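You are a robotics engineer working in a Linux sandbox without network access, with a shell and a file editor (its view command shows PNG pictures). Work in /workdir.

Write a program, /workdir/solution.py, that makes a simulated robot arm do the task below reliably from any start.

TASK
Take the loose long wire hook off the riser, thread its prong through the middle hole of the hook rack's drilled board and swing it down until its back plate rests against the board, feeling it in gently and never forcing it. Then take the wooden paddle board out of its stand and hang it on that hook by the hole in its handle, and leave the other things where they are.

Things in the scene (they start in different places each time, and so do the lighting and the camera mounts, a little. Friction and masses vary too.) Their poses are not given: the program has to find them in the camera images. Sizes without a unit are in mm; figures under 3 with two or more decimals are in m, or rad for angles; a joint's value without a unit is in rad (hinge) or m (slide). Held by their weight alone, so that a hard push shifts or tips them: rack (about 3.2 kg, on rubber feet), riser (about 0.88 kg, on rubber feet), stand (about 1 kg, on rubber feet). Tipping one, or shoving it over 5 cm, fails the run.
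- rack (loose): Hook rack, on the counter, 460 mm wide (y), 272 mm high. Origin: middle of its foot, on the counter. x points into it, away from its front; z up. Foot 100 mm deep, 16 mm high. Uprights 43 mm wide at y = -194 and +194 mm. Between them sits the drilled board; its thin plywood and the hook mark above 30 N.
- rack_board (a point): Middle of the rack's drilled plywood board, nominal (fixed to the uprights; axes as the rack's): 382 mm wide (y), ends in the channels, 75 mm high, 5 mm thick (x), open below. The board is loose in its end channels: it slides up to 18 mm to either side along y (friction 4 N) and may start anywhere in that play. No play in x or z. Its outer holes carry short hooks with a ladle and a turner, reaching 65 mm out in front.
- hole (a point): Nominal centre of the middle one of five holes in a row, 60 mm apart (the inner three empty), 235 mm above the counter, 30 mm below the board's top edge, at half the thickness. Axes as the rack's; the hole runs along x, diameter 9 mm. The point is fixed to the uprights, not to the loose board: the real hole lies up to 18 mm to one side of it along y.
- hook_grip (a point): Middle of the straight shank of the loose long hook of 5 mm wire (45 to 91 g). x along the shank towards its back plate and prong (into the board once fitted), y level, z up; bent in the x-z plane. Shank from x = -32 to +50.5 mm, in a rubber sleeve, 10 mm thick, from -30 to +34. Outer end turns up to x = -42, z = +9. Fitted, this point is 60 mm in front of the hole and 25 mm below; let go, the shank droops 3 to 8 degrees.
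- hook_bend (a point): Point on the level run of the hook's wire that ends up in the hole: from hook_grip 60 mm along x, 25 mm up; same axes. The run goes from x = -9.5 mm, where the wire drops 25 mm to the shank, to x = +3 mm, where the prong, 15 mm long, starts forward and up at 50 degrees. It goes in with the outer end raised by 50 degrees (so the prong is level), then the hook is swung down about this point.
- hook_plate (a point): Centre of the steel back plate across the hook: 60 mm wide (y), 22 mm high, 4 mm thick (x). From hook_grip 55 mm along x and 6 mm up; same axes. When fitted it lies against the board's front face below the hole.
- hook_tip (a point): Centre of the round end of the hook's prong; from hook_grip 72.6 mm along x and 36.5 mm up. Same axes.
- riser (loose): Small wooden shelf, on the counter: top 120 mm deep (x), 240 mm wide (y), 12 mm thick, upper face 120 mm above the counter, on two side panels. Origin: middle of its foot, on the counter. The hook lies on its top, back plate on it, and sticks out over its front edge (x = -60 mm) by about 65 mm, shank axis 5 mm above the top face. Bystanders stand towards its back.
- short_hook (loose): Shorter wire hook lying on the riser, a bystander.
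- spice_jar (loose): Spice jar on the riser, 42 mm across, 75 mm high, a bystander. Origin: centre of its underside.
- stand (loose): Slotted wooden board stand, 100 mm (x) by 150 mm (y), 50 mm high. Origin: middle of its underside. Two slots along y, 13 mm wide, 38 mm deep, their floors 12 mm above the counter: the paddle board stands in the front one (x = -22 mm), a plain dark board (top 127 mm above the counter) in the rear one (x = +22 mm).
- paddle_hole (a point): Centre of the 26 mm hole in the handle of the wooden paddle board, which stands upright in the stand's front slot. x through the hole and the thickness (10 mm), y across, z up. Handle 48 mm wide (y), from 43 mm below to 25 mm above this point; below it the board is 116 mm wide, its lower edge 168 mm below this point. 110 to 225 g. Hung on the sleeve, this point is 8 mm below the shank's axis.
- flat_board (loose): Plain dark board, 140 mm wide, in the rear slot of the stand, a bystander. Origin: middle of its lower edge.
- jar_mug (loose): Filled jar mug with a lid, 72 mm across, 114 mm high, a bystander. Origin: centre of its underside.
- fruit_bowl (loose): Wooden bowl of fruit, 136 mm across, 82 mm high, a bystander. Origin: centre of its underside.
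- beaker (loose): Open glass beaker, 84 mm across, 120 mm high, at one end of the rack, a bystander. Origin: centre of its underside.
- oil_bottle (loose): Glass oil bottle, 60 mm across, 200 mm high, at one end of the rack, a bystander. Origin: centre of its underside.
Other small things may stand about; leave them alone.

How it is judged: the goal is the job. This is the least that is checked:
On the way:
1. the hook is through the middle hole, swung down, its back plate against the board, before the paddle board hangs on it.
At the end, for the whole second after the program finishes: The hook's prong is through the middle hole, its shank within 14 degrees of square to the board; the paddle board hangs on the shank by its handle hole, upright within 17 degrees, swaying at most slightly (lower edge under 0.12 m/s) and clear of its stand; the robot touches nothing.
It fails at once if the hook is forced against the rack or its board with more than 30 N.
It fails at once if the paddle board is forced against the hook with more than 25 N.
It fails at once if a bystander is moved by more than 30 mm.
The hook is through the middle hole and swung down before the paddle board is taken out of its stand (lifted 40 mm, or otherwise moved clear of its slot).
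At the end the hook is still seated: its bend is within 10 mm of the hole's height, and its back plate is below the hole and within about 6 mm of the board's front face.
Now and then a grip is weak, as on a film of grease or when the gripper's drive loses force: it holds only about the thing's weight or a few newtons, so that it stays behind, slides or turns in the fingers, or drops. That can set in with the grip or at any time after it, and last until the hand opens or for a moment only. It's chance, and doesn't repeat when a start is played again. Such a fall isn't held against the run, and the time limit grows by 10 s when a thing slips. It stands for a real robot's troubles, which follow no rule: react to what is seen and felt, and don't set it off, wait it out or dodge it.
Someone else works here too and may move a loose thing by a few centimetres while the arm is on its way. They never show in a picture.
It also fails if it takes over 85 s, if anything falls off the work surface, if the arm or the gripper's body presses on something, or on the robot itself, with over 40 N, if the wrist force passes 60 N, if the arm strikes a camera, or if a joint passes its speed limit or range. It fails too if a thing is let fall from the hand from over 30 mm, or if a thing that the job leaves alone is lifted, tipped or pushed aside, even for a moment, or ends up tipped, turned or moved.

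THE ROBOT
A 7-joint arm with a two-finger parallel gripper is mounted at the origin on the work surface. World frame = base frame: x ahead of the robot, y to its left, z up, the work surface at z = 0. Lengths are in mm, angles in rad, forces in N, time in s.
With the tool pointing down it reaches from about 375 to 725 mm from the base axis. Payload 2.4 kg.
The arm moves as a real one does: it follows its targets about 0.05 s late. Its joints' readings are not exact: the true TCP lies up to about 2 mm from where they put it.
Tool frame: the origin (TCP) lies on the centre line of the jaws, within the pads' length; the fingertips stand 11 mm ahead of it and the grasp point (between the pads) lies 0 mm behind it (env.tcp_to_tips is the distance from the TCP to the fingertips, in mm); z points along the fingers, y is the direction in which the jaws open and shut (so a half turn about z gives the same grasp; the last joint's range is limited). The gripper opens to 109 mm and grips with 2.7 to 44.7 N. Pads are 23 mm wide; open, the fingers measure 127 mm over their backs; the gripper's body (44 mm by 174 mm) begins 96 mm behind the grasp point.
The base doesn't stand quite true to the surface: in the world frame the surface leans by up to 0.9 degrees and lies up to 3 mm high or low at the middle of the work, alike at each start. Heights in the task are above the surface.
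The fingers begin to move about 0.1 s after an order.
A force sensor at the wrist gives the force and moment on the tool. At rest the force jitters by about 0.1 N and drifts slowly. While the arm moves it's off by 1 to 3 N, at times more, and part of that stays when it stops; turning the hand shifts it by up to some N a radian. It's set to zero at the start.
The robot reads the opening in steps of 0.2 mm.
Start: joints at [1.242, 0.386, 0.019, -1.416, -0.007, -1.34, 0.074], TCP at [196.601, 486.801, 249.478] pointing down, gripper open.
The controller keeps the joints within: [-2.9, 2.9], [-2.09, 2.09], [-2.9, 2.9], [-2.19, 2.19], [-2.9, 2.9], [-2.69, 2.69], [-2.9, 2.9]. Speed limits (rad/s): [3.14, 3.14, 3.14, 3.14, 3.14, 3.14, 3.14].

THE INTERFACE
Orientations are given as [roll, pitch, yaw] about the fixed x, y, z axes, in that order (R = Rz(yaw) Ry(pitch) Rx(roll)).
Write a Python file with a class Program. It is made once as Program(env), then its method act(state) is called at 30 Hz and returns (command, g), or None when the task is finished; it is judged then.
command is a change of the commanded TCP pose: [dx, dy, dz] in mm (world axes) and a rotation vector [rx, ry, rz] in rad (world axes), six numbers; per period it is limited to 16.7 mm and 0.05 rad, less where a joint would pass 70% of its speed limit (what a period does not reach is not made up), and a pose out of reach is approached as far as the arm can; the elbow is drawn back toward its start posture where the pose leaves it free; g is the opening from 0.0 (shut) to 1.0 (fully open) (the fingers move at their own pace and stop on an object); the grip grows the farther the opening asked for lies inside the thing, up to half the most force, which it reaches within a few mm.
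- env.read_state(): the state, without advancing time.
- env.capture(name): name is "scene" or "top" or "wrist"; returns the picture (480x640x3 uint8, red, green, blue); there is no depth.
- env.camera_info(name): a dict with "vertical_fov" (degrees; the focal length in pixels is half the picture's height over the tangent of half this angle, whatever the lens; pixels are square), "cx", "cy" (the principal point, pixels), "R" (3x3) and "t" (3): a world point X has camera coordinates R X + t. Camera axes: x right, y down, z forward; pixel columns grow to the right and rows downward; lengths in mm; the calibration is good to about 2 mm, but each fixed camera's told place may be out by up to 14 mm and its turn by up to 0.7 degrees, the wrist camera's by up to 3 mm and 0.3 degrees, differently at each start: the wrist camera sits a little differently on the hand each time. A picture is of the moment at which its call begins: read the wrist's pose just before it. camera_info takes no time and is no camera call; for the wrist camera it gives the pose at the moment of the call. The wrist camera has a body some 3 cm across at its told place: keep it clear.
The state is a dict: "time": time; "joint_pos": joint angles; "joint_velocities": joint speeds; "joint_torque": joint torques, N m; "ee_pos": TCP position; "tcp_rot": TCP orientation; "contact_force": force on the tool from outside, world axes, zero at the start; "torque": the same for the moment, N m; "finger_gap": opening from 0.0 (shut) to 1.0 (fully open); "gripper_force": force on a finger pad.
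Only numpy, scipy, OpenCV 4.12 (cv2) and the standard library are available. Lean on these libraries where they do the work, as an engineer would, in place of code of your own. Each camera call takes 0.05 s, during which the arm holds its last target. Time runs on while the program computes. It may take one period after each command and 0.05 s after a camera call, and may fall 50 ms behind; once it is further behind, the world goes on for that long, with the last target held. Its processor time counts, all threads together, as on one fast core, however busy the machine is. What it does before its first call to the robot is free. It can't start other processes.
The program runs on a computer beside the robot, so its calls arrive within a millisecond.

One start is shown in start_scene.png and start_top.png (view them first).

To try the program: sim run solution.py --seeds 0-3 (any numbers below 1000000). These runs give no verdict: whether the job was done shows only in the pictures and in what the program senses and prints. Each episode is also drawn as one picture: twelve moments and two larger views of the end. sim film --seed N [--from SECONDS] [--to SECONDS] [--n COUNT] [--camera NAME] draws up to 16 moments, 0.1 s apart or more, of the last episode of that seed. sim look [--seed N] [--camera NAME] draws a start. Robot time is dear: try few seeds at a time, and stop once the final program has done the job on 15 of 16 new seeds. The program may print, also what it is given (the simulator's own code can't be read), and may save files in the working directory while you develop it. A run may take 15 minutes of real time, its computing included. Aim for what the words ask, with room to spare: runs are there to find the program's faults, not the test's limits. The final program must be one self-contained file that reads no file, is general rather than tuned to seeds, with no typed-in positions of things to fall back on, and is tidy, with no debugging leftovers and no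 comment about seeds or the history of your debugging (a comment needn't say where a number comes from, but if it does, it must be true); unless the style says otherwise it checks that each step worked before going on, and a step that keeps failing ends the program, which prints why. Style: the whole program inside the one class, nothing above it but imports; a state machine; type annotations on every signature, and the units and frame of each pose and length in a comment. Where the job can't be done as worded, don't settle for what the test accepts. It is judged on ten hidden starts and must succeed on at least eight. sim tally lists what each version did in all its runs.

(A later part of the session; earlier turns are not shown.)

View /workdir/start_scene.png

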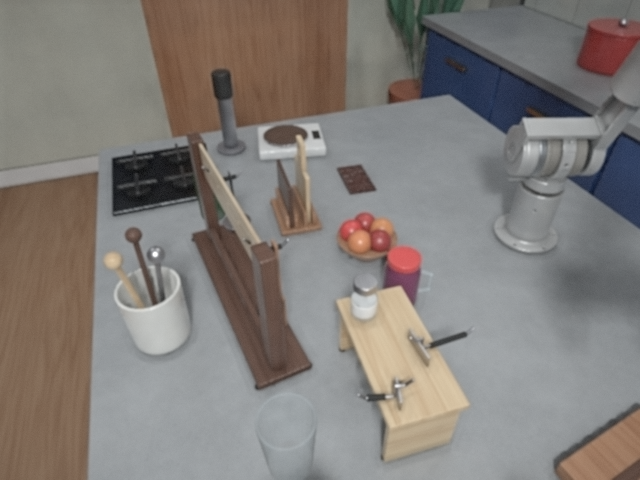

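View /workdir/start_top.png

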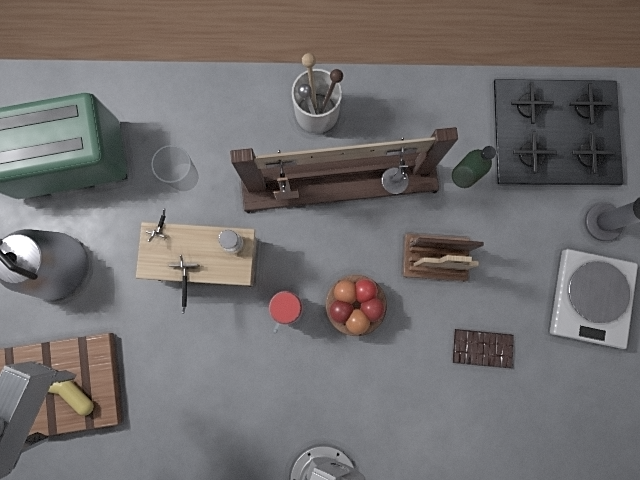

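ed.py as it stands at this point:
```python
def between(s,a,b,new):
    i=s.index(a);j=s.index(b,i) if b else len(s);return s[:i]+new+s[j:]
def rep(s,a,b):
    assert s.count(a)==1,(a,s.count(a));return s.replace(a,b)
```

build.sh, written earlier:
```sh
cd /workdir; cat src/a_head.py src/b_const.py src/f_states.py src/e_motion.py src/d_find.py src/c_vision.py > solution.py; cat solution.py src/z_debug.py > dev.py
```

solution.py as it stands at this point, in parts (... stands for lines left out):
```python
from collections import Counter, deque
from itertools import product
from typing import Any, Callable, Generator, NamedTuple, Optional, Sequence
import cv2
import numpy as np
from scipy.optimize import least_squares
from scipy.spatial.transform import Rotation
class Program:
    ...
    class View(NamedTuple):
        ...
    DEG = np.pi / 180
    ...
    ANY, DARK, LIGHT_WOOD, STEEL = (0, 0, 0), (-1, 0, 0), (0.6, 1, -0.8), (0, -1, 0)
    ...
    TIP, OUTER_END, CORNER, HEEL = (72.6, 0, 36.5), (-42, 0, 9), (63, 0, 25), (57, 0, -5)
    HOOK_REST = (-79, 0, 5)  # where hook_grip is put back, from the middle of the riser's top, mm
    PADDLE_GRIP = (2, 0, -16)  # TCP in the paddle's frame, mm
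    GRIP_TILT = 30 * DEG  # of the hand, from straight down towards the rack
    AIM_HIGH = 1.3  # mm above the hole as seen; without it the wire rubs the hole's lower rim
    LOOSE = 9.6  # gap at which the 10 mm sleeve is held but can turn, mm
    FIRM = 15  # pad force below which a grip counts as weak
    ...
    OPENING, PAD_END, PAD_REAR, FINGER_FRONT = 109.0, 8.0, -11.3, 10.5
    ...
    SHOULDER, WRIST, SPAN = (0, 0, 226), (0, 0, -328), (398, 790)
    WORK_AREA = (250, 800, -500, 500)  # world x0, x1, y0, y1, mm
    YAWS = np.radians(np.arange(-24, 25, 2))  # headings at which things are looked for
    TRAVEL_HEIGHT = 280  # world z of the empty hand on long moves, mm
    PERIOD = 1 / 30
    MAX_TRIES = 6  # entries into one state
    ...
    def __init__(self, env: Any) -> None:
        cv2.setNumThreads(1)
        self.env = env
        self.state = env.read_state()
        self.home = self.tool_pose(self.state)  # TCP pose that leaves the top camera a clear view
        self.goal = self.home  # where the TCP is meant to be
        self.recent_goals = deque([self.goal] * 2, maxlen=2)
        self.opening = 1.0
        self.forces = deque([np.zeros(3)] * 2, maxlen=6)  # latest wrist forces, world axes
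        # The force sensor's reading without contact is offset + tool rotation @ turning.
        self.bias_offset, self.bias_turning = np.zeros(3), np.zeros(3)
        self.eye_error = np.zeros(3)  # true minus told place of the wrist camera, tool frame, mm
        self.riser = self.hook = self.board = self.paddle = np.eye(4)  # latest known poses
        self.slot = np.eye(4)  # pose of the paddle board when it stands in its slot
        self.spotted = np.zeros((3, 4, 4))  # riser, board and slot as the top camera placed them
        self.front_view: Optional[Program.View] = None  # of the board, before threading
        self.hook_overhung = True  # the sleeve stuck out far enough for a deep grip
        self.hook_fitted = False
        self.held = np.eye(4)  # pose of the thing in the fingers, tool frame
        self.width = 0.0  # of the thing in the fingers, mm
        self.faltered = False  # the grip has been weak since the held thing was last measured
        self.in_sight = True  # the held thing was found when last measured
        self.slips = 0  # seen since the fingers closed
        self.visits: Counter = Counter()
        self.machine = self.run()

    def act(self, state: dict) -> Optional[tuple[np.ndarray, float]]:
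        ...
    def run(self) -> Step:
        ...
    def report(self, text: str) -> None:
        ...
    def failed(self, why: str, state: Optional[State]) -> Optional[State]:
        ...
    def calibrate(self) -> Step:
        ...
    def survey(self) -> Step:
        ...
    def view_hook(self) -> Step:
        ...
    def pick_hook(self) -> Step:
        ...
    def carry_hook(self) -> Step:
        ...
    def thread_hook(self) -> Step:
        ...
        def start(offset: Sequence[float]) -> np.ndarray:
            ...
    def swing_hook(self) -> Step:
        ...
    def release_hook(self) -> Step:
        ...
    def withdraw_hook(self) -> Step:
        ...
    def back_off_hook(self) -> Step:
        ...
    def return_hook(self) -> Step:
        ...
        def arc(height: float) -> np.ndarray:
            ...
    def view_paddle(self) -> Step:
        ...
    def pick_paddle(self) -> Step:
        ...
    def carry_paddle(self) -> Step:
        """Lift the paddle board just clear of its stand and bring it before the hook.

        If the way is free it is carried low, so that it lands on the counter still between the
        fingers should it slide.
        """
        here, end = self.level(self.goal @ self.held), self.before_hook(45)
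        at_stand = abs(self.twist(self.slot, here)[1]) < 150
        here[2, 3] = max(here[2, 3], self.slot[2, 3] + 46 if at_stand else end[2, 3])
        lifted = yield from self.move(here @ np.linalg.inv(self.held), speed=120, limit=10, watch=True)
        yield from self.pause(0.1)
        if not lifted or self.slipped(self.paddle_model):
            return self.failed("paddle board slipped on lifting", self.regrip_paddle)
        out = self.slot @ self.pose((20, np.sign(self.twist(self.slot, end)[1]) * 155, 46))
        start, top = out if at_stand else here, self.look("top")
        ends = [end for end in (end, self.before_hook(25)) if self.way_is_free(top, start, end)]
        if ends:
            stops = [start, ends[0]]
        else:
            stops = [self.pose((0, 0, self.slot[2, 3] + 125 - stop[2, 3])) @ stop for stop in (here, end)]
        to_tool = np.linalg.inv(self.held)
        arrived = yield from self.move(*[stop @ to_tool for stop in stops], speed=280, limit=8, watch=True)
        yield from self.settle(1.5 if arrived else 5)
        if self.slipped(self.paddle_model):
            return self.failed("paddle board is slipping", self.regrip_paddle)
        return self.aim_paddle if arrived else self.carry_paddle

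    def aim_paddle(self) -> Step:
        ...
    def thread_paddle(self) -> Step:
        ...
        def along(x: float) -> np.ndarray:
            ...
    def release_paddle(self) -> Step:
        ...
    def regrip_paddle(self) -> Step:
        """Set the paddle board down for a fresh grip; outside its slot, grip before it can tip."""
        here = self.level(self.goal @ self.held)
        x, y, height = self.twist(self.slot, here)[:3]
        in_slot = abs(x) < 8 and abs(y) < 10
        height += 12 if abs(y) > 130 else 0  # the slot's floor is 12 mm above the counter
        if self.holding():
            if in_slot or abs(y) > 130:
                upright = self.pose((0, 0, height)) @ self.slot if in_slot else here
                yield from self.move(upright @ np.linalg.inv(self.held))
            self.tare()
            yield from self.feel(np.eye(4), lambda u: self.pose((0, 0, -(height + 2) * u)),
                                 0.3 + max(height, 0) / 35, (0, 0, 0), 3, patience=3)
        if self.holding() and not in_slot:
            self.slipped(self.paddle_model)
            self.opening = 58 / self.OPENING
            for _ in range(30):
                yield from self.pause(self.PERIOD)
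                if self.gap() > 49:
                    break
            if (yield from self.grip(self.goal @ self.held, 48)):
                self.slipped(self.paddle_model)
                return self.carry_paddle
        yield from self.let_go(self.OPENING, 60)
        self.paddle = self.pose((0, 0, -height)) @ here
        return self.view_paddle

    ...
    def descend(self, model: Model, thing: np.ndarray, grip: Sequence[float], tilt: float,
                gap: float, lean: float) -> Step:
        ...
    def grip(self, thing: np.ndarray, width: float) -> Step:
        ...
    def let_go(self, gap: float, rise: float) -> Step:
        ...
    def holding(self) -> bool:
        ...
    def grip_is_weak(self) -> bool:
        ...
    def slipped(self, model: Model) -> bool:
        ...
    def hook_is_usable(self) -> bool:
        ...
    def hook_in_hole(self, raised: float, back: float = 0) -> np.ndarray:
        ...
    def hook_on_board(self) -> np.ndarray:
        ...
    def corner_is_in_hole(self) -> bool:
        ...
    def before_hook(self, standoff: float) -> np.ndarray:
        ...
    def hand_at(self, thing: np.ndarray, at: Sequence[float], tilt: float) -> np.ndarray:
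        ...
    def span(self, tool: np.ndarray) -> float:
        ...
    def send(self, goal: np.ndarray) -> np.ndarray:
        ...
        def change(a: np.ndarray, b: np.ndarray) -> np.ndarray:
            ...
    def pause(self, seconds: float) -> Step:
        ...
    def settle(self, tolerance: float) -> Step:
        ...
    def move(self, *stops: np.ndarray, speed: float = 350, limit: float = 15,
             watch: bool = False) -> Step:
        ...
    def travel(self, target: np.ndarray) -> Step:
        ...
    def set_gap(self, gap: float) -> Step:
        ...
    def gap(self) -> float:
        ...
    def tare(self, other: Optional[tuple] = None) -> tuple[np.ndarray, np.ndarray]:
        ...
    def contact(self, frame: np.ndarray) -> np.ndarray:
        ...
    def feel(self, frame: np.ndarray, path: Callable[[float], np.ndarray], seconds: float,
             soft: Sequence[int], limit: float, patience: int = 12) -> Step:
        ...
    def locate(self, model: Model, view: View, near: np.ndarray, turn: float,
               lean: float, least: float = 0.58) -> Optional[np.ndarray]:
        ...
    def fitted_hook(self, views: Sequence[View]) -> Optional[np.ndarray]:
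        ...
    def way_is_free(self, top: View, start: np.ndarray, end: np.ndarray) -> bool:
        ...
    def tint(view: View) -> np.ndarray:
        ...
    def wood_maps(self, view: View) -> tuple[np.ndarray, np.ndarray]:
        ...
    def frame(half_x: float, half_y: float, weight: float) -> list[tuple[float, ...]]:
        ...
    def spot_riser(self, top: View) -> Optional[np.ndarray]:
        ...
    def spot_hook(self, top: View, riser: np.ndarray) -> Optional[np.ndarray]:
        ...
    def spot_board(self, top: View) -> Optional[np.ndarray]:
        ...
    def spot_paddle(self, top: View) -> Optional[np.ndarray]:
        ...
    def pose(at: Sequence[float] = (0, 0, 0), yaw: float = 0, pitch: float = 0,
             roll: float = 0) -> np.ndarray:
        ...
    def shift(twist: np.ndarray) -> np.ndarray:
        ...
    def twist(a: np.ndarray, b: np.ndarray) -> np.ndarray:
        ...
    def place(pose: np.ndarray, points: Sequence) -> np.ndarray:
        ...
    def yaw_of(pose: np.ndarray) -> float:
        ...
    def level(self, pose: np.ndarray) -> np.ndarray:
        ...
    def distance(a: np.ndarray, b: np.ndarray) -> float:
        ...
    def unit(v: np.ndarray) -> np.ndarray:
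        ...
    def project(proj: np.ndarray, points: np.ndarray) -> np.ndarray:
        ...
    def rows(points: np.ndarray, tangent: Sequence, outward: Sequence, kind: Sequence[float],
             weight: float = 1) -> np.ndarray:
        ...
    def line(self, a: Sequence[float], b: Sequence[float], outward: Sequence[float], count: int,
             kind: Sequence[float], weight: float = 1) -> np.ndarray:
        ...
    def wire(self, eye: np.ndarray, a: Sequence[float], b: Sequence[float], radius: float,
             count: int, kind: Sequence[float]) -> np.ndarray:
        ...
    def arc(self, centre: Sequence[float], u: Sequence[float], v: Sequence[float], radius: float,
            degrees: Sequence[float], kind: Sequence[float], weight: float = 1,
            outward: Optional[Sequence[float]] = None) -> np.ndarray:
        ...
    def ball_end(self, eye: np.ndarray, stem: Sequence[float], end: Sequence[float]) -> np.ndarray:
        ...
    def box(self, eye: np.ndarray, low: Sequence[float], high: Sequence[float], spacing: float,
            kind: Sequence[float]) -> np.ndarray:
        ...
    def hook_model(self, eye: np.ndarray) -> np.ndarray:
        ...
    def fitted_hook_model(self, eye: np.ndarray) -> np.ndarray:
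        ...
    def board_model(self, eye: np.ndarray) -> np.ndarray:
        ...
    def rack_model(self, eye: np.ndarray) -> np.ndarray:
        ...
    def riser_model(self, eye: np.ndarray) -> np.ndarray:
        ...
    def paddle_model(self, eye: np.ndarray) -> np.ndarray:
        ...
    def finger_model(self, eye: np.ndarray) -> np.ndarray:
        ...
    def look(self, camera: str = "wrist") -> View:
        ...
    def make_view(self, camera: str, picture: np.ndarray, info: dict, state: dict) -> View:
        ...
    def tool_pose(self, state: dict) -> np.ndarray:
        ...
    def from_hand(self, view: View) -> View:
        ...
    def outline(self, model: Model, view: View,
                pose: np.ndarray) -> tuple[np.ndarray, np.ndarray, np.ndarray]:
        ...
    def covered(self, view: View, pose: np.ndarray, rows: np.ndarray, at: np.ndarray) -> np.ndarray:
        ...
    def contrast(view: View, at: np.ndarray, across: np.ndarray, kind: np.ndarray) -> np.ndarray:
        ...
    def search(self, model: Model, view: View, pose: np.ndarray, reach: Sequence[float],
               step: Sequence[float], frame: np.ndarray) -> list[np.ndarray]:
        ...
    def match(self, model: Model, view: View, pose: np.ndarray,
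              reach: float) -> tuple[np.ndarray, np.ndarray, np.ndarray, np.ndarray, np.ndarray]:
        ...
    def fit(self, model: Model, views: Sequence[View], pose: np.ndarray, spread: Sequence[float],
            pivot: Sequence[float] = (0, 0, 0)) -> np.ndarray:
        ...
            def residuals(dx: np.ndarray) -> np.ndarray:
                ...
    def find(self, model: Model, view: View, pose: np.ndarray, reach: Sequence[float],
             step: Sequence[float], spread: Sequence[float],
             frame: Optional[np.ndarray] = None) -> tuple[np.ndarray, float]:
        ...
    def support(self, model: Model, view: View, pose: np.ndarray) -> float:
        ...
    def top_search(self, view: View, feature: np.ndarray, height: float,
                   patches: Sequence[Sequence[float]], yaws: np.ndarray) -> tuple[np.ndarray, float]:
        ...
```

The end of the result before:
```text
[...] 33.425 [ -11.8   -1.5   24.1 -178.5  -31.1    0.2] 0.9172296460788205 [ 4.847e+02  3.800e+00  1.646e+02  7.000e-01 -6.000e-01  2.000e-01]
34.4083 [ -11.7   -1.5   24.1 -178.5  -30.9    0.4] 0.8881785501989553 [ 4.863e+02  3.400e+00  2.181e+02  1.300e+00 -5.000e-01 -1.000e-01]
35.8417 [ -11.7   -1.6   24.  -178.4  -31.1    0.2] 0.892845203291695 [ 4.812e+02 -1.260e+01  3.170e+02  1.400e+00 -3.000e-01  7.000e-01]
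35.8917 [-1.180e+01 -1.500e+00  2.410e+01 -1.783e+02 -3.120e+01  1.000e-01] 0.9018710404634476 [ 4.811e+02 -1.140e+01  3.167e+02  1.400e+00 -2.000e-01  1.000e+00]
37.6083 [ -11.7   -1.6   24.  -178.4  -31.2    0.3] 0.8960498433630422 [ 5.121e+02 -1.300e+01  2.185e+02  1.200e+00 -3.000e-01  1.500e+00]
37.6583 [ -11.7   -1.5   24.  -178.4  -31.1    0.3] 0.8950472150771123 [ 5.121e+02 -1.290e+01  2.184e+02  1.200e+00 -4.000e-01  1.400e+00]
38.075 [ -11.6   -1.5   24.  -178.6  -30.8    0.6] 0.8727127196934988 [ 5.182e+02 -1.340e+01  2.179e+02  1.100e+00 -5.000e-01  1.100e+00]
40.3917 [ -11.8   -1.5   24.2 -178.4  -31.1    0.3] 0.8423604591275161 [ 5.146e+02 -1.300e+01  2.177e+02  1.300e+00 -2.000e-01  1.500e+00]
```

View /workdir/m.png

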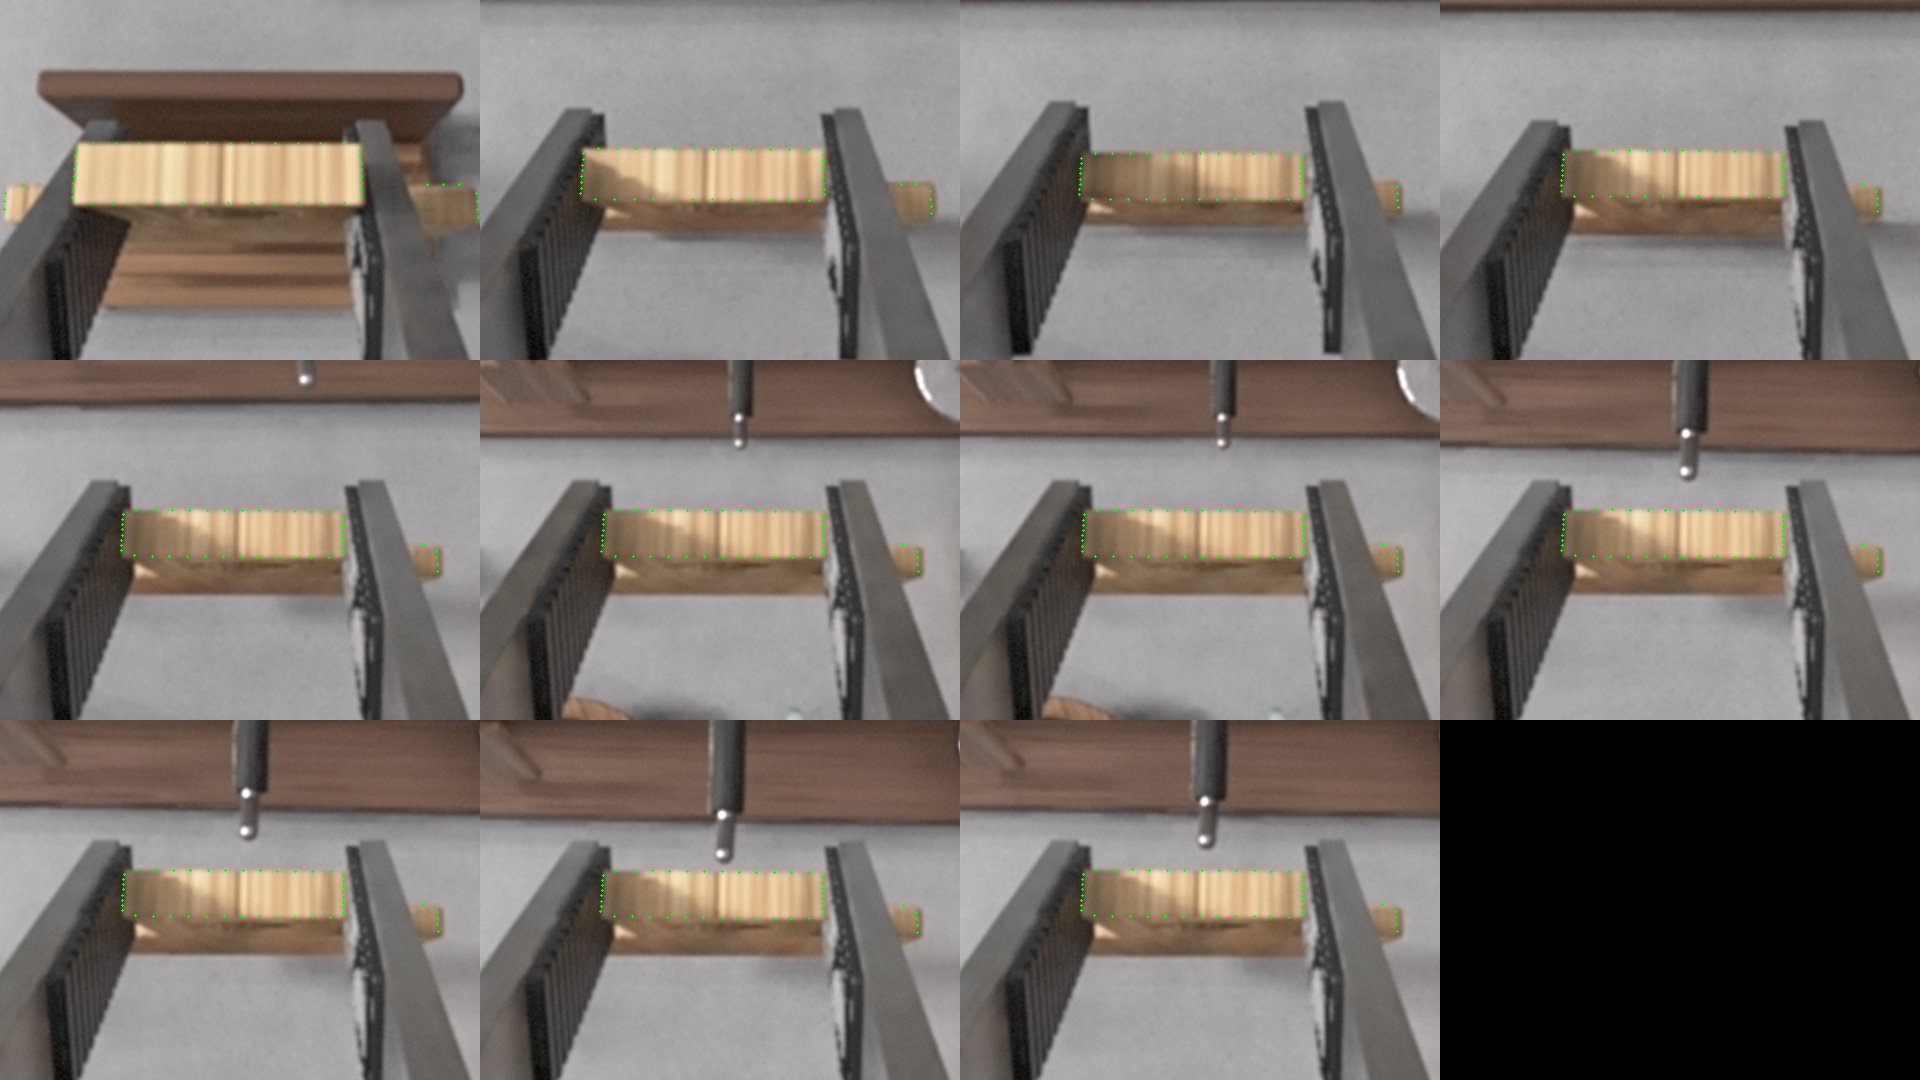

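```bash
cd /workdir; python3 - <<'E'
from ed import *
s=open('src/f_states.py').read()
s=between(s,"        out = self.slot @ self.pose((20,","        to_tool = np.linalg.inv(self.held)\n        arrived",'''        start = here
        if at_stand:
            start = self.slot @ self.pose((20, np.sign(self.twist(self.slot, end)[1]) * 155, 46))
            top = self.look("top")
            self.low_ways = [standoff for standoff in (45, 25)
                             if self.way_is_free(top, start, self.before_hook(standoff))]
        if self.low_ways:
            stops = [start, self.before_hook(self.low_ways[0])]
        else:
            stops = [self.pose((0, 0, self.slot[2, 3] + 125 - stop[2, 3])) @ stop for stop in (here, end)]
''')
s=rep(s,"""                yield from self.move(upright @ np.linalg.inv(self.held))
            self.tare()""","""                yield from self.move(upright @ np.linalg.inv(self.held))
            yield from self.pause(0.2)
            self.tare()""")
open('src/f_states.py','w').write(s)
s=open('src/b_const.py').read()
s=rep(s,"        self.held = np.eye(4)","        self.low_ways: list[float] = []  # standoffs from the hook (mm) that can be reached low\n        self.held = np.eye(4)")
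open('src/b_const.py','w').write(s)
E
sh build.sh; echo "{}" > inj.txt; sed -n 1,520p solution.py | cut -c1-140 | head -c 29000
```

```bash
cd /workdir; sim run dev.py --seeds 11-16 | grep -v drawn
```

```text
from collections import Counter, deque
from itertools import product
from typing import Any, Callable, Generator, NamedTuple, Optional, Sequence

import cv2
import numpy as np
from scipy.optimize import least_squares
from scipy.spatial.transform import Rotation


class Program:
    """Fits the long hook into the rack's middle hole and hangs the paddle board on it.

    Lengths are in mm, angles in rad, forces in N, times in s. A pose is a 4x4 matrix, in the
    world frame unless its comment says otherwise. Frames of things (x into the rack, z up):
    hook at hook_grip, board at the middle hole (half thickness), paddle at paddle_hole.
    A twist is [x, y, z, rx, ry, rz] in the frame of the thing it moves.
    """

    class View(NamedTuple):
        """One picture, ready for measuring."""
        feat: np.ndarray    # per pixel: brightness, yellowness, redness
        hidden: np.ndarray  # 1 on the fingers, 2 on the gripper's body
        proj: np.ndarray    # 3x4, world mm -> pixels
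        eye: np.ndarray     # camera centre, world mm
        tool: np.ndarray    # pose of the TCP when the picture was taken
        gap: float          # between the fingers then, mm

    # A model gives its outline as seen from an eye (mm, the thing's frame), a row per sample:
    # point (3), tangent (3), outward direction (3), kind of contrast (3), weight.
    Model = Callable[[np.ndarray], np.ndarray]
    # A step yields one command per period and returns its result.
    Step = Generator[np.ndarray, None, Any]
    State = Callable[[], Step]

    DEG = np.pi / 180
    # Kinds of contrast: inside minus outside, weighted per feature; ANY takes any change.
    ANY, DARK, LIGHT_WOOD, STEEL = (0, 0, 0), (-1, 0, 0), (0.6, 1, -0.8), (0, -1, 0)

    # Hook frame, mm: the wire's ends, its corner at the prong, the back plate's lower edge.
    TIP, OUTER_END, CORNER, HEEL = (72.6, 0, 36.5), (-42, 0, 9), (63, 0, 25), (57, 0, -5)
    HOOK_REST = (-79, 0, 5)  # where hook_grip is put back, from the middle of the riser's top, mm
    PADDLE_GRIP = (2, 0, -16)  # TCP in the paddle's frame, mm
    GRIP_TILT = 30 * DEG  # of the hand, from straight down towards the rack
    AIM_HIGH = 1.3  # mm above the hole as seen; without it the wire rubs the hole's lower rim
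    LOOSE = 9.6  # gap at which the 10 mm sleeve is held but can turn, mm
    FIRM = 15  # pad force below which a grip counts as weak
    # Tool frame, mm: full opening, and edges of the fingers that the wrist camera sees.
    OPENING, PAD_END, PAD_REAR, FINGER_FRONT = 109.0, 8.0, -11.3, 10.5
    # The arm, mm: shoulder (world), wrist centre (tool frame), usable distance between the two.
    SHOULDER, WRIST, SPAN = (0, 0, 226), (0, 0, -328), (398, 790)
    WORK_AREA = (250, 800, -500, 500)  # world x0, x1, y0, y1, mm
    YAWS = np.radians(np.arange(-24, 25, 2))  # headings at which things are looked for
    TRAVEL_HEIGHT = 280  # world z of the empty hand on long moves, mm
    PERIOD = 1 / 30
    MAX_TRIES = 6  # entries into one state

    # ------------------------------------------------------------------ state machine

    def __init__(self, env: Any) -> None:
        cv2.setNumThreads(1)
        self.env = env
        self.state = env.read_state()
        self.home = self.tool_pose(self.state)  # TCP pose that leaves the top camera a clear view
        self.goal = self.home  # where the TCP is meant to be
        self.recent_goals = deque([self.goal] * 2, maxlen=2)
        self.opening = 1.0
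        self.forces = deque([np.zeros(3)] * 2, maxlen=6)  # latest wrist forces, world axes
        # The force sensor's reading without contact is offset + tool rotation @ turning.
        self.bias_offset, self.bias_turning = np.zeros(3), np.zeros(3)
        self.eye_error = np.zeros(3)  # true minus told place of the wrist camera, tool frame, mm
        self.riser = self.hook = self.board = self.paddle = np.eye(4)  # latest known poses
        self.slot = np.eye(4)  # pose of the paddle board when it stands in its slot
        self.spotted = np.zeros((3, 4, 4))  # riser, board and slot as the top camera placed them
        self.front_view: Optional[Program.View] = None  # of the board, before threading
        self.hook_overhung = True  # the sleeve stuck out far enough for a deep grip
        self.hook_fitted = False
        self.low_ways: list[float] = []  # standoffs from the hook (mm) that can be reached low
        self.held = np.eye(4)  # pose of the thing in the fingers, tool frame
        self.width = 0.0  # of the thing in the fingers, mm
        self.faltered = False  # the grip has been weak since the held thing was last measured
        self.in_sight = True  # the held thing was found when last measured
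        self.slips = 0  # seen since the fingers closed
        self.visits: Counter = Counter()
        self.machine = self.run()

    def act(self, state: dict) -> Optional[tuple[np.ndarray, float]]:
        self.state = state
        self.forces.append(np.asarray(state["contact_force"]))
        self.faltered = self.faltered or self.grip_is_weak()
        command = next(self.machine, None)
        return None if command is None else (command, self.opening)

    def run(self) -> Step:
        """Each state is a method that acts, checks the result and returns the next state."""
        state = self.calibrate
        while state is not None:
            self.visits[state] += 1
            if self.visits[state] > self.MAX_TRIES:
                self.report(f"giving up: {state.__name__} keeps failing")
                return
            state = yield from state()

    def report(self, text: str) -> None:
        print(f"{self.state['time']:5.1f} s: {text}")

    def failed(self, why: str, state: Optional[State]) -> Optional[State]:
        """Say what went wrong and hand on the state that deals with it; None ends the program."""
        self.report(f"{why}; {'next: ' + state.__name__ if state else 'giving up'}")
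        return state

    # ------------------------------------------------------------------ states: finding things

    def calibrate(self) -> Step:
        """Find the wrist camera's true place on the hand from its picture of the open fingers."""
        view = self.from_hand(self.look())
        view = view._replace(hidden=np.zeros_like(view.hidden))
        fingers, support = self.find(self.finger_model, view, np.eye(4), (5, 5, 4, 0, 0, 0),
                                     (1, 1, 2, 1, 1, 1), (4, 4, 4, 1e-4, 1e-4, 1e-4))
        yield from self.pause(self.PERIOD)
        if support < 0.6:
            return self.failed("fingers not seen; using the camera's told place", self.survey)
        self.eye_error = -fingers[:3, 3]
        return self.survey

    def survey(self) -> Step:
        """Find the things roughly with the top camera."""
        if self.visits[self.survey] > 3:
            return self.failed("what is needed next is nowhere to be picked up", None)
        if self.distance(self.goal, self.home) > 1:
            self.opening = 1.0
            yield from self.travel(self.home)
        top = self.look("top")
        paddle = self.spot_paddle(top)
        if paddle is None:
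            return self.failed("stand not seen", self.survey)
        self.slot = self.paddle = paddle
        if self.hook_fitted:
            return self.view_paddle
        riser, board = self.spot_riser(top), self.spot_board(top)
        hook = None if riser is None else self.spot_hook(top, riser)
        if hook is None or board is None:
            return self.failed("rack not seen" if board is None else "no hook on the riser", self.survey)
        self.riser, self.hook, self.board = riser, hook, board
        self.spotted = np.array([riser, board, paddle])
        return self.view_hook

    # ------------------------------------------------------------------ states: the hook

    def view_hook(self) -> Step:
        """Look at the hook and the riser from close above."""
        self.opening = 1.0
        yield from self.travel(self.hand_at(self.hook, (12, 0, 80), self.GRIP_TILT))
        yield from self.settle(1.5)
        view = self.look()
        hook = self.locate(self.hook_model, view, self.hook, 0.25, 0.006)
        if hook is None:
            return self.failed("hook not found on the riser", self.survey)
        riser = self.pose((0, 0, hook[2, 3] - 5 - self.riser[2, 3])) @ self.riser
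        riser = self.locate(self.riser_model, view, riser, 0.12, 0.006)
        if riser is None:
            return self.failed("riser not found", self.survey)
        self.hook, self.riser = hook, riser
        return self.pick_hook

    def pick_hook(self) -> Step:
        """Grip the sleeve deeply where it overhangs the riser and lift the hook a little."""
        on_riser = self.twist(self.riser, self.hook)
        edge = -60 - on_riser[0]  # the riser's front edge along the shank, mm
        self.hook_overhung = overhangs = edge > 8
        grip, tilt = ((min(edge - 23, 0), 0, -12), self.GRIP_TILT) if overhangs else ((15, 0, 6), 0)
        hook = yield from self.descend(self.hook_model, self.hook, grip, tilt, 34, 0.006)
        if hook is None:
            return self.failed("hook is not where it was", self.view_hook)
        self.hook = hook
        if not (yield from self.grip(hook, 10)):
            yield from self.let_go(45, 60)
            return self.failed("missed the sleeve", self.view_hook)
        yield from self.move(self.pose((0, 0, 20)) @ self.goal, speed=100, watch=True)
        yield from self.pause(0.1)
        if not overhangs:
            return self.failed("hook lies too far onto the riser", self.return_hook)
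        if not self.hook_is_usable() or self.slips:
            return self.failed("hook slipped on lifting", self.return_hook)
        return self.carry_hook

    def carry_hook(self) -> Step:
        """Take the hook to the rack, clear of the things on the riser, and find the holes."""
        front = self.hand_at(self.board, (-135, 20, 0), 38 * self.DEG)
        stops, aside = [front], self.goal[1, 3] - front[1, 3]
        if abs(aside) > 100:
            up, across = self.goal.copy(), self.goal.copy()
            up[2, 3] = front[2, 3]
            across[:3, 3] = max(up[0, 3], front[0, 3] - 70), front[1, 3] + 0.2 * aside, front[2, 3]
            stops = [up, across, front]
        arrived = yield from self.move(*stops, watch=True)
        yield from self.settle(1.0 if arrived else 5)
        if not self.hook_is_usable():
            return self.failed("hook is slipping", self.return_hook)
        if not arrived:
            return self.carry_hook
        self.front_view = self.look()
        board = self.locate(self.rack_model, self.front_view, self.board, 0.12, 0.01)
        if board is None:
            rough = self.spot_board(self.look("top"))
            self.board = self.board if rough is None else rough
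            return self.failed("holes not found", self.carry_hook)
        self.board = board
        return self.thread_hook

    def thread_hook(self) -> Step:
        """Raise the outer end, check the board's distance from there and feel the prong in."""
        def start(offset: Sequence[float]) -> np.ndarray:
            return board @ self.pose(offset) @ self.hook_in_hole(raised, 20) @ np.linalg.inv(self.held)

        level_zero = self.tare()
        board, raised = self.level(self.board), 50 * self.DEG
        while raised > 35 * self.DEG and self.span(start((20, 0, 0))) > self.SPAN[1]:
            raised -= self.DEG
        arrived = yield from self.move(start((-14, 0, 0)), limit=10, watch=True)
        yield from self.settle(1.0 if arrived else 5)
        if not arrived or self.slipped(self.hook_model):
            return self.failed("hook disturbed before the hole", self.back_off_hook)
        view = self.look()
        board = self.fit(self.board_model, [self.front_view, view], board, (3, 3, 3, 0.005, 0.01, 0.03))
        if self.support(self.board_model, view, board) < 0.5:
            return self.failed("rack is not where it was", self.back_off_hook)
        self.board = board = self.level(board)
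        step = 3.5 if self.visits[self.thread_hook] % 2 else 6
        for dz in (0, step, -step):
            yield from self.move(start((0, 0, self.AIM_HIGH + dz)))
            yield from self.settle(0.5)
            self.tare(level_zero)
            done = yield from self.feel(board, lambda u: self.hook_in_hole(raised, 20 * (1 - u)),
                                        2.2, (0, 1, 1), 5)
            if done > 0.75:
                return self.swing_hook
            yield from self.move(board @ self.pose((-8, 0, 0)) @ np.linalg.inv(board) @ self.goal)
            if self.faltered:
                break
        return self.failed("prong did not go in", self.back_off_hook)

    def swing_hook(self) -> Step:
        """Swing the hook down about its bend until the back plate touches the board."""
        if self.faltered:
            self.slipped(self.hook_model)
            if not (self.in_sight and self.corner_is_in_hole()):
                return self.failed("hook slipped at the hole", self.withdraw_hook)
        raised, touched = self.hook_on_board()[4], False
        done = yield from self.feel(self.board, lambda u: self.hook_in_hole(raised * (1 - u)),
                                    max(4 * raised, 0.5), (1, 1, 1), 8, patience=30)
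        if done > 0.8:
            done = yield from self.feel(self.board, lambda u: self.pose((6 * u, 0, 0)), 1.2,
                                        (0, 1, 0), 3, patience=3)
            touched = done < 1
        self.slipped(self.hook_model)
        seated = self.corner_is_in_hole() and self.hook_on_board()[4] < 0.4 if self.in_sight else touched
        if seated or not self.holding():
            return self.release_hook
        return self.failed("hook did not seat", self.withdraw_hook)

    def release_hook(self) -> Step:
        """Let go and see, from the front and from the side, how the hook hangs."""
        yield from self.let_go(45, 30)
        self.opening, views = 1.0, []
        for aside in (0, np.sign(self.paddle[1, 3] - self.board[1, 3]) * 90):
            yield from self.move(self.hand_at(self.board, (-125, aside, 35), self.GRIP_TILT), speed=250)
            yield from self.settle(1.5)
            views.append(self.look())
        hook = self.fitted_hook(views)
        if hook is None:
            return self.failed("hook is not in the middle hole", self.survey)
        self.hook, self.hook_fitted = hook, True
        self.report("hook fitted")
        return self.view_paddle

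    def withdraw_hook(self) -> Step:
        """Go back along the swing and draw the prong out, should it be in the hole."""
        now, raised = self.hook_on_board()[4], 40 * self.DEG
        if now < raised:
            yield from self.feel(self.board, lambda u: self.hook_in_hole(now + (raised - now) * u),
                                 2, (1, 1, 1), 8)
        yield from self.feel(self.board, lambda u: self.hook_in_hole(raised, 22 * u), 1.2, (0, 1, 1), 8)
        return self.back_off_hook

    def back_off_hook(self) -> Step:
        """Move away from the board and decide whether the grip will do for another try."""
        yield from self.move(self.pose(-45 * self.board[:3, 0]) @ self.goal, speed=200, limit=10)
        if not self.hook_is_usable():
            return self.failed("hook is slipping", self.return_hook)
        return self.carry_hook

    def return_hook(self) -> Step:
        """Lay the hook back on the riser's edge for a fresh grip.

        It may hang plate down, so it is held loosely and the hand comes in on an arc about the
        prong's tip, which turns the hook level again as it lands.
        """
        def arc(height: float) -> np.ndarray:
            ahead = 81 - np.sqrt(81 ** 2 - min(height, 72) ** 2) + 0.6 * max(height - 72, 0)
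            return self.pose((ahead, 0, height))

        if not self.holding():
            yield from self.let_go(self.OPENING, 40)
            return self.failed("hook dropped", self.view_hook)
        rest = self.level(self.riser @ self.pose(self.HOOK_REST))
        hand = np.linalg.inv(self.held)  # in the frame of the hook at rest
        if self.hook_overhung:
            hand = np.linalg.inv(rest) @ self.hand_at(rest, (-3, 0, -11), self.GRIP_TILT)
        _, away, height = self.twist(rest, self.goal)[:3] - hand[:3, 3]
        stops, height = [], 105 if height > 30 else height
        if abs(away) > 120:
            stops = [self.hand_at(rest, (15, 0.6 * away, height - 5), self.GRIP_TILT)]
        yield from self.move(*stops, rest @ arc(height) @ hand)
        if height > 30 and not self.grip_is_weak():
            yield from self.set_gap(self.LOOSE)
        self.tare()
        self.held = np.linalg.inv(hand)
        yield from self.feel(rest, lambda u: arc(height * (1 - u) ** 2), 0.6 + height / 50, (0, 0, 0), 12)
        yield from self.let_go(40, 60)
        self.hook = rest
        return self.view_hook

    # ------------------------------------------------------------------ states: the paddle board

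    def view_paddle(self) -> Step:
        """Look at the paddle board from above and a little before it."""
        self.opening = 1.0
        yield from self.travel(self.hand_at(self.paddle, (-35, 0, 75), self.GRIP_TILT))
        yield from self.settle(1.5)
        paddle = self.locate(self.paddle_model, self.look(), self.paddle, 0.25, 0.03, 0.72)
        if paddle is None:
            return self.failed("paddle board not found standing", self.survey)
        self.paddle = paddle
        return self.pick_paddle

    def pick_paddle(self) -> Step:
        """Grip the handle by its edges, which leaves the hole free."""
        paddle = yield from self.descend(self.paddle_model, self.paddle, self.PADDLE_GRIP,
                                         self.GRIP_TILT, self.OPENING, 0.03)
        if paddle is None:
            return self.failed("paddle board is not where it was", self.view_paddle)
        self.paddle = paddle
        if abs(self.twist(self.slot, paddle)[1]) < 100:
            self.slot = self.level(paddle)
        if not (yield from self.grip(paddle, 48)):
            yield from self.let_go(self.OPENING, 60)
            return self.failed("missed the handle", self.view_paddle)
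        return self.carry_paddle

    def carry_paddle(self) -> Step:
        """Lift the paddle board just clear of its stand and bring it before the hook.

        If the way is free it is carried low, so that it lands on the counter still between the
        fingers should it slide.
        """
        here, end = self.level(self.goal @ self.held), self.before_hook(45)
        at_stand = abs(self.twist(self.slot, here)[1]) < 150
        here[2, 3] = max(here[2, 3], self.slot[2, 3] + 46 if at_stand else end[2, 3])
        lifted = yield from self.move(here @ np.linalg.inv(self.held), speed=120, limit=10, watch=True)
        yield from self.pause(0.1)
        if not lifted or self.slipped(self.paddle_model):
            return self.failed("paddle board slipped on lifting", self.regrip_paddle)
        start = here
        if at_stand:
            start = self.slot @ self.pose((20, np.sign(self.twist(self.slot, end)[1]) * 155, 46))
            top = self.look("top")
            self.low_ways = [standoff for standoff in (45, 25)
                             if self.way_is_free(top, start, self.before_hook(standoff))]
        if self.low_ways:
            stops = [start, self.before_hook(self.low_ways[0])]
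        else:
            stops = [self.pose((0, 0, self.slot[2, 3] + 125 - stop[2, 3])) @ stop for stop in (here, end)]
        to_tool = np.linalg.inv(self.held)
        arrived = yield from self.move(*[stop @ to_tool for stop in stops], speed=280, limit=8, watch=True)
        yield from self.settle(1.5 if arrived else 5)
        if self.slipped(self.paddle_model):
            return self.failed("paddle board is slipping", self.regrip_paddle)
        return self.aim_paddle if arrived else self.carry_paddle

    def aim_paddle(self) -> Step:
        """Find the hook again, as the rack may have been moved, and line the hole up with it."""
        for standoff, reach in ((14, 54), (9, 15)):
            hook, support = self.find(self.fitted_hook_model, self.look(), self.hook,
                                      (reach, reach, 0, 0, 0, 0.08), (3, 3, 1, 1, 1, 0.04),
                                      (10, 10, 0.3, 0.01, 0.003, 0.05), self.level(self.hook))
            if support < 0.45:
                yield from self.move(self.pose((0, 0, 60)) @ self.before_hook(45) @ np.linalg.inv(self.held))
                yield from self.settle(1.5)
                return self.failed("fitted hook not seen", self.aim_paddle)
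            self.hook = hook
            target = self.before_hook(standoff) @ np.linalg.inv(self.held)
            over = self.pose((0, 0, max(self.goal[2, 3] - target[2, 3], 0))) @ target
            stops = [over, target] if self.distance(over, target) > 20 else [target]
            arrived = yield from self.move(*stops, speed=150, limit=6, watch=True)
            yield from self.settle(0.8)
            if self.slipped(self.paddle_model):
                return self.failed("paddle board is slipping", self.regrip_paddle)
            if not arrived:
                return self.aim_paddle
        return self.thread_paddle

    def thread_paddle(self) -> Step:
        """Feel the hole over the hook's raised end, along the sleeve and down onto it."""
        def along(x: float) -> np.ndarray:
            """The upright paddle board at x on the shank (mm), in the levelled hook's frame."""
            return self.pose(self.place(droop, (x, 0, np.interp(x, (-47, -36, -25), (8, 2.5, 1)))))

        frame, dz = self.level(self.hook), 0
        droop = np.linalg.inv(frame) @ self.hook
        for _ in range(3):
            yield from self.move(frame @ self.pose((0, 0, dz)) @ along(-57) @ np.linalg.inv(self.held))
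            self.tare()
            done = yield from self.feel(frame, lambda u: along(59 * u - 57), 2.8, (0, 1, 1), 5)
            x = 59 * done - 57
            if x > -22 or not self.holding():
                yield from self.feel(frame, lambda u: self.pose((0, 0, -20 * u)), 1.7, (0, 1, 0), 2.5, patience=3)
                return self.release_paddle
            yield from self.feel(frame, lambda u: along(x - (x + 60) * u), 0.8, (0, 1, 1), 8)
            if self.slipped(self.paddle_model):
                return self.failed("paddle board slipped at the hook", self.regrip_paddle)
            # Too low, it meets the wire's end; too high, it gets as far as the sleeve's end.
            dz += 5 if x < -42 else -4
        yield from self.move(self.before_hook(45) @ np.linalg.inv(self.held))
        yield from self.settle(1.5)
        return self.failed("hole did not go over the hook", self.aim_paddle)

    def release_paddle(self) -> Step:
        """Let go, stand back and see that the paddle board hangs on the shank."""
        paddle = self.goal @ self.held
        yield from self.let_go(85, 30)
        self.opening = 1.0
        yield from self.move(self.hand_at(self.hook, (-45, 0, 55), self.GRIP_TILT), speed=200)
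        for _ in range(3):
            yield from self.pause(0.5)
            seen = self.locate(self.paddle_model, self.look(), paddle, 0.25, 0.05)
            if seen is not None:
                x, y, z = self.twist(self.hook, seen)[:3]
                if -38 < x < 50 and abs(y) < 10 and abs(z + 8) < 10:
                    self.report("done: the paddle board hangs on the hook")
                    return None
        return self.failed("paddle board is not on the hook", None)

    def regrip_paddle(self) -> Step:
        """Set the paddle board down for a fresh grip; outside its slot, grip before it can tip."""
        here = self.level(self.goal @ self.held)
        x, y, height = self.twist(self.slot, here)[:3]
        in_slot = abs(x) < 8 and abs(y) < 10
        height += 12 if abs(y) > 130 else 0  # the slot's floor is 12 mm above the counter
        if self.holding():
            if in_slot or abs(y) > 130:
                upright = self.pose((0, 0, height)) @ self.slot if in_slot else here
                yield from self.move(upright @ np.linalg.inv(self.held))
            yield from self.pause(0.2)
            self.tare()
            yield from self.feel(np.eye(4), lambda u: self.pose((0, 0, -(height + 2) * u)),
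                                 0.3 + max(height, 0) / 35, (0, 0, 0), 3, patience=3)
        if self.holding() and not in_slot:
            self.slipped(self.paddle_model)
            self.opening = 58 / self.OPENING
            for _ in range(30):
                yield from self.pause(self.PERIOD)
                if self.gap() > 49:
                    break
            if (yield from self.grip(self.goal @ self.held, 48)):
                self.slipped(self.paddle_model)
                return self.carry_paddle
        yield from self.let_go(self.OPENING, 60)
        self.paddle = self.pose((0, 0, -height)) @ here
        return self.view_paddle

    # ------------------------------------------------------------------ gripping

    def descend(self, model: Model, thing: np.ndarray, grip: Sequence[float], tilt: float,
                gap: float, lean: float) -> Step:
        """Lower the fingers, gap mm apart, to a grip point (mm, the thing's frame), measuring on
        the way. Returns the thing's pose, or None, with the hand above it, if it has been moved.
        """
        for height in (50, 0):
            target = self.hand_at(thing, np.add(grip, (0, 0, height)), tilt)
            self.opening = 1.0 if height else gap / self.OPENING
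            arrived = yield from self.move(target, speed=200 if height else 100, limit=7)
            yield from self.settle(1.5 if height else 0.6)
            seen = self.locate(model, self.look(), thing, 0.25, lean)
            if not arrived or seen is None or self.distance(seen, thing) > 8:
                yield from self.move(self.pose((0, 0, 55 - height)) @ self.goal, speed=150)
                return None
            thing = seen
        yield from self.move(self.hand_at(thing, grip, tilt), limit=7)
        return thing

    def grip(self, thing: np.ndarray, width: float) -> Step:
        """Close the fingers on a thing at a pose, centring it. True if it is as wide as it should be."""
        yield from self.set_gap(0)
        self.held = np.linalg.inv(self.tool_pose(self.state)) @ thing
        self.held[1, 3] = 0
        self.width, self.faltered, self.slips = width, False, 0
        return abs(self.gap() - width) < 3

    def let_go(self, gap: float, rise: float) -> Step:
        """Open to a gap and lift the hand straight up (both mm)."""
        yield from self.set_gap(gap)
        yield from self.move(self.pose((0, 0, rise)) @ self.goal, speed=200)

    def holding(self) -> bool:
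        return self.gap() > self.width - 7

    def grip_is_weak(self) -> bool:
        return self.state["gripper_force"] < self.FIRM

    def slipped(self, model: Model) -> bool:
        """Measure the held thing again. True if it has slid or turned, or the grip is weak."""
        view = self.from_hand(self.look())
        faltered, self.faltered = self.faltered, False
        firm = self.fit(model, [view], self.held, (0.5, 1, 0.2, 0.03, 0.004, 0.02))
        firm_support = self.support(model, view, firm)
        loose, support = firm, 0.0
        for turn in (0, 0.5) if model == self.hook_model else (0,):
            if support < 0.8:
                reach = (14, 0, 12, 0, 0.25, 0) if model == self.hook_model else (10, 0, 42, 0, 0.2, 0)
```

```text
seed 11: ran (42.46 s, 0.92 s of it while the program computed)
  peaks (forces smoothed over 0.04 s; joint_speed as a share of its limit): {'wrist_N': 4.04, 'joint_speed': 0.72}
  printed:
    key 254012 None
     24.9 s: hook fitted
     41.0 s: done: the paddle board hangs on the hook
    feel 1.00/1.5N/(0.0,0.0) 1.00/2.8N/(0.1,0.3) 0.19/2.9N/(0.0,0.0) 1.00/0.7N/(0.0,-0.0) 0.47/2.7N/(-0.0,-0.0) weak at []
seed 12: ran (49.65 s, 1.02 s of it while the program computed)
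  peaks (forces smoothed over 0.04 s; joint_speed as a share of its limit): {'wrist_N': 6.96, 'joint_speed': 0.51}
  printed:
    key 63813 None
     23.6 s: hook fitted
     29.7 s: paddle board slipped on lifting; next: regrip_paddle
     48.2 s: done: the paddle board hangs on the hook
    feel 1.00/0.7N/(0.0,-0.0) 1.00/3.1N/(0.0,0.4) 0.30/4.7N/(0.0,0.0) 1.00/0.9N/(0.0,0.0) 1.00/0.6N/(-0.0,-0.0) 0.59/2.8N/(-0.0,-0.0) weak at [9.0, 29.3]
seed 13: ran (43.05 s, 0.92 s of it while the program computed)
  peaks (forces smoothed over 0.04 s; joint_speed as a share of its limit): {'wrist_N': 4.96, 'joint_speed': 0.59}; upsets: ['rack was moved 32 mm at 10.7 s']
  printed:
    key 256561 None
     25.2 s: hook fitted
     41.6 s: done: the paddle board hangs on the hook
    feel 1.00/0.7N/(-0.0,0.0) 1.00/2.6N/(0.0,0.2) 0.19/3.3N/(0.0,0.0) 1.00/0.8N/(0.0,0.0) 0.45/3.1N/(-0.0,0.0) weak at []
seed 14: ran (42.35 s, 0.92 s of it while the program computed)
  peaks (forces smoothed over 0.04 s; joint_speed as a share of its limit): {'wrist_N': 4.84, 'joint_speed': 0.5}
  printed:
    key 46923 None
     24.2 s: hook fitted
     40.9 s: done: the paddle board hangs on the hook
    feel 1.00/0.7N/(0.0,-0.0) 1.00/2.5N/(-0.0,0.2) 0.18/3.0N/(0.0,0.0) 1.00/0.6N/(-0.0,-0.0) 0.58/3.0N/(0.0,0.0) weak at []
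seed 15: ran (41.85 s, 0.95 s of it while the program computed)
  peaks (forces smoothed over 0.04 s; joint_speed as a share of its limit): {'wrist_N': 6.86, 'joint_speed': 0.47}
  printed:
    key 197686 None
     24.8 s: hook fitted
     40.4 s: done: the paddle board hangs on the hook
    feel 1.00/0.6N/(0.0,-0.0) 1.00/2.4N/(0.0,0.2) 0.36/5.0N/(-0.0,0.0) 1.00/0.8N/(-0.0,0.0) 0.45/2.7N/(-0.0,0.0) weak at []
seed 16: ran (42.85 s, 0.92 s of it while the program computed)
  peaks (forces smoothed over 0.04 s; joint_speed as a share of its limit): {'wrist_N': 5.56, 'joint_speed': 0.51}; upsets: ['rack was moved 20 mm at 10.0 s']
  printed:
    key 257082 None
     24.6 s: hook fitted
     41.4 s: done: the paddle board hangs on the hook
    feel 1.00/2.5N/(-0.1,0.6) 1.00/3.2N/(0.0,0.4) 0.10/3.8N/(-0.0,0.0) 1.00/0.6N/(-0.0,-0.0) 0.55/2.9N/(0.0,0.0) weak at [7.3]
6 run
```

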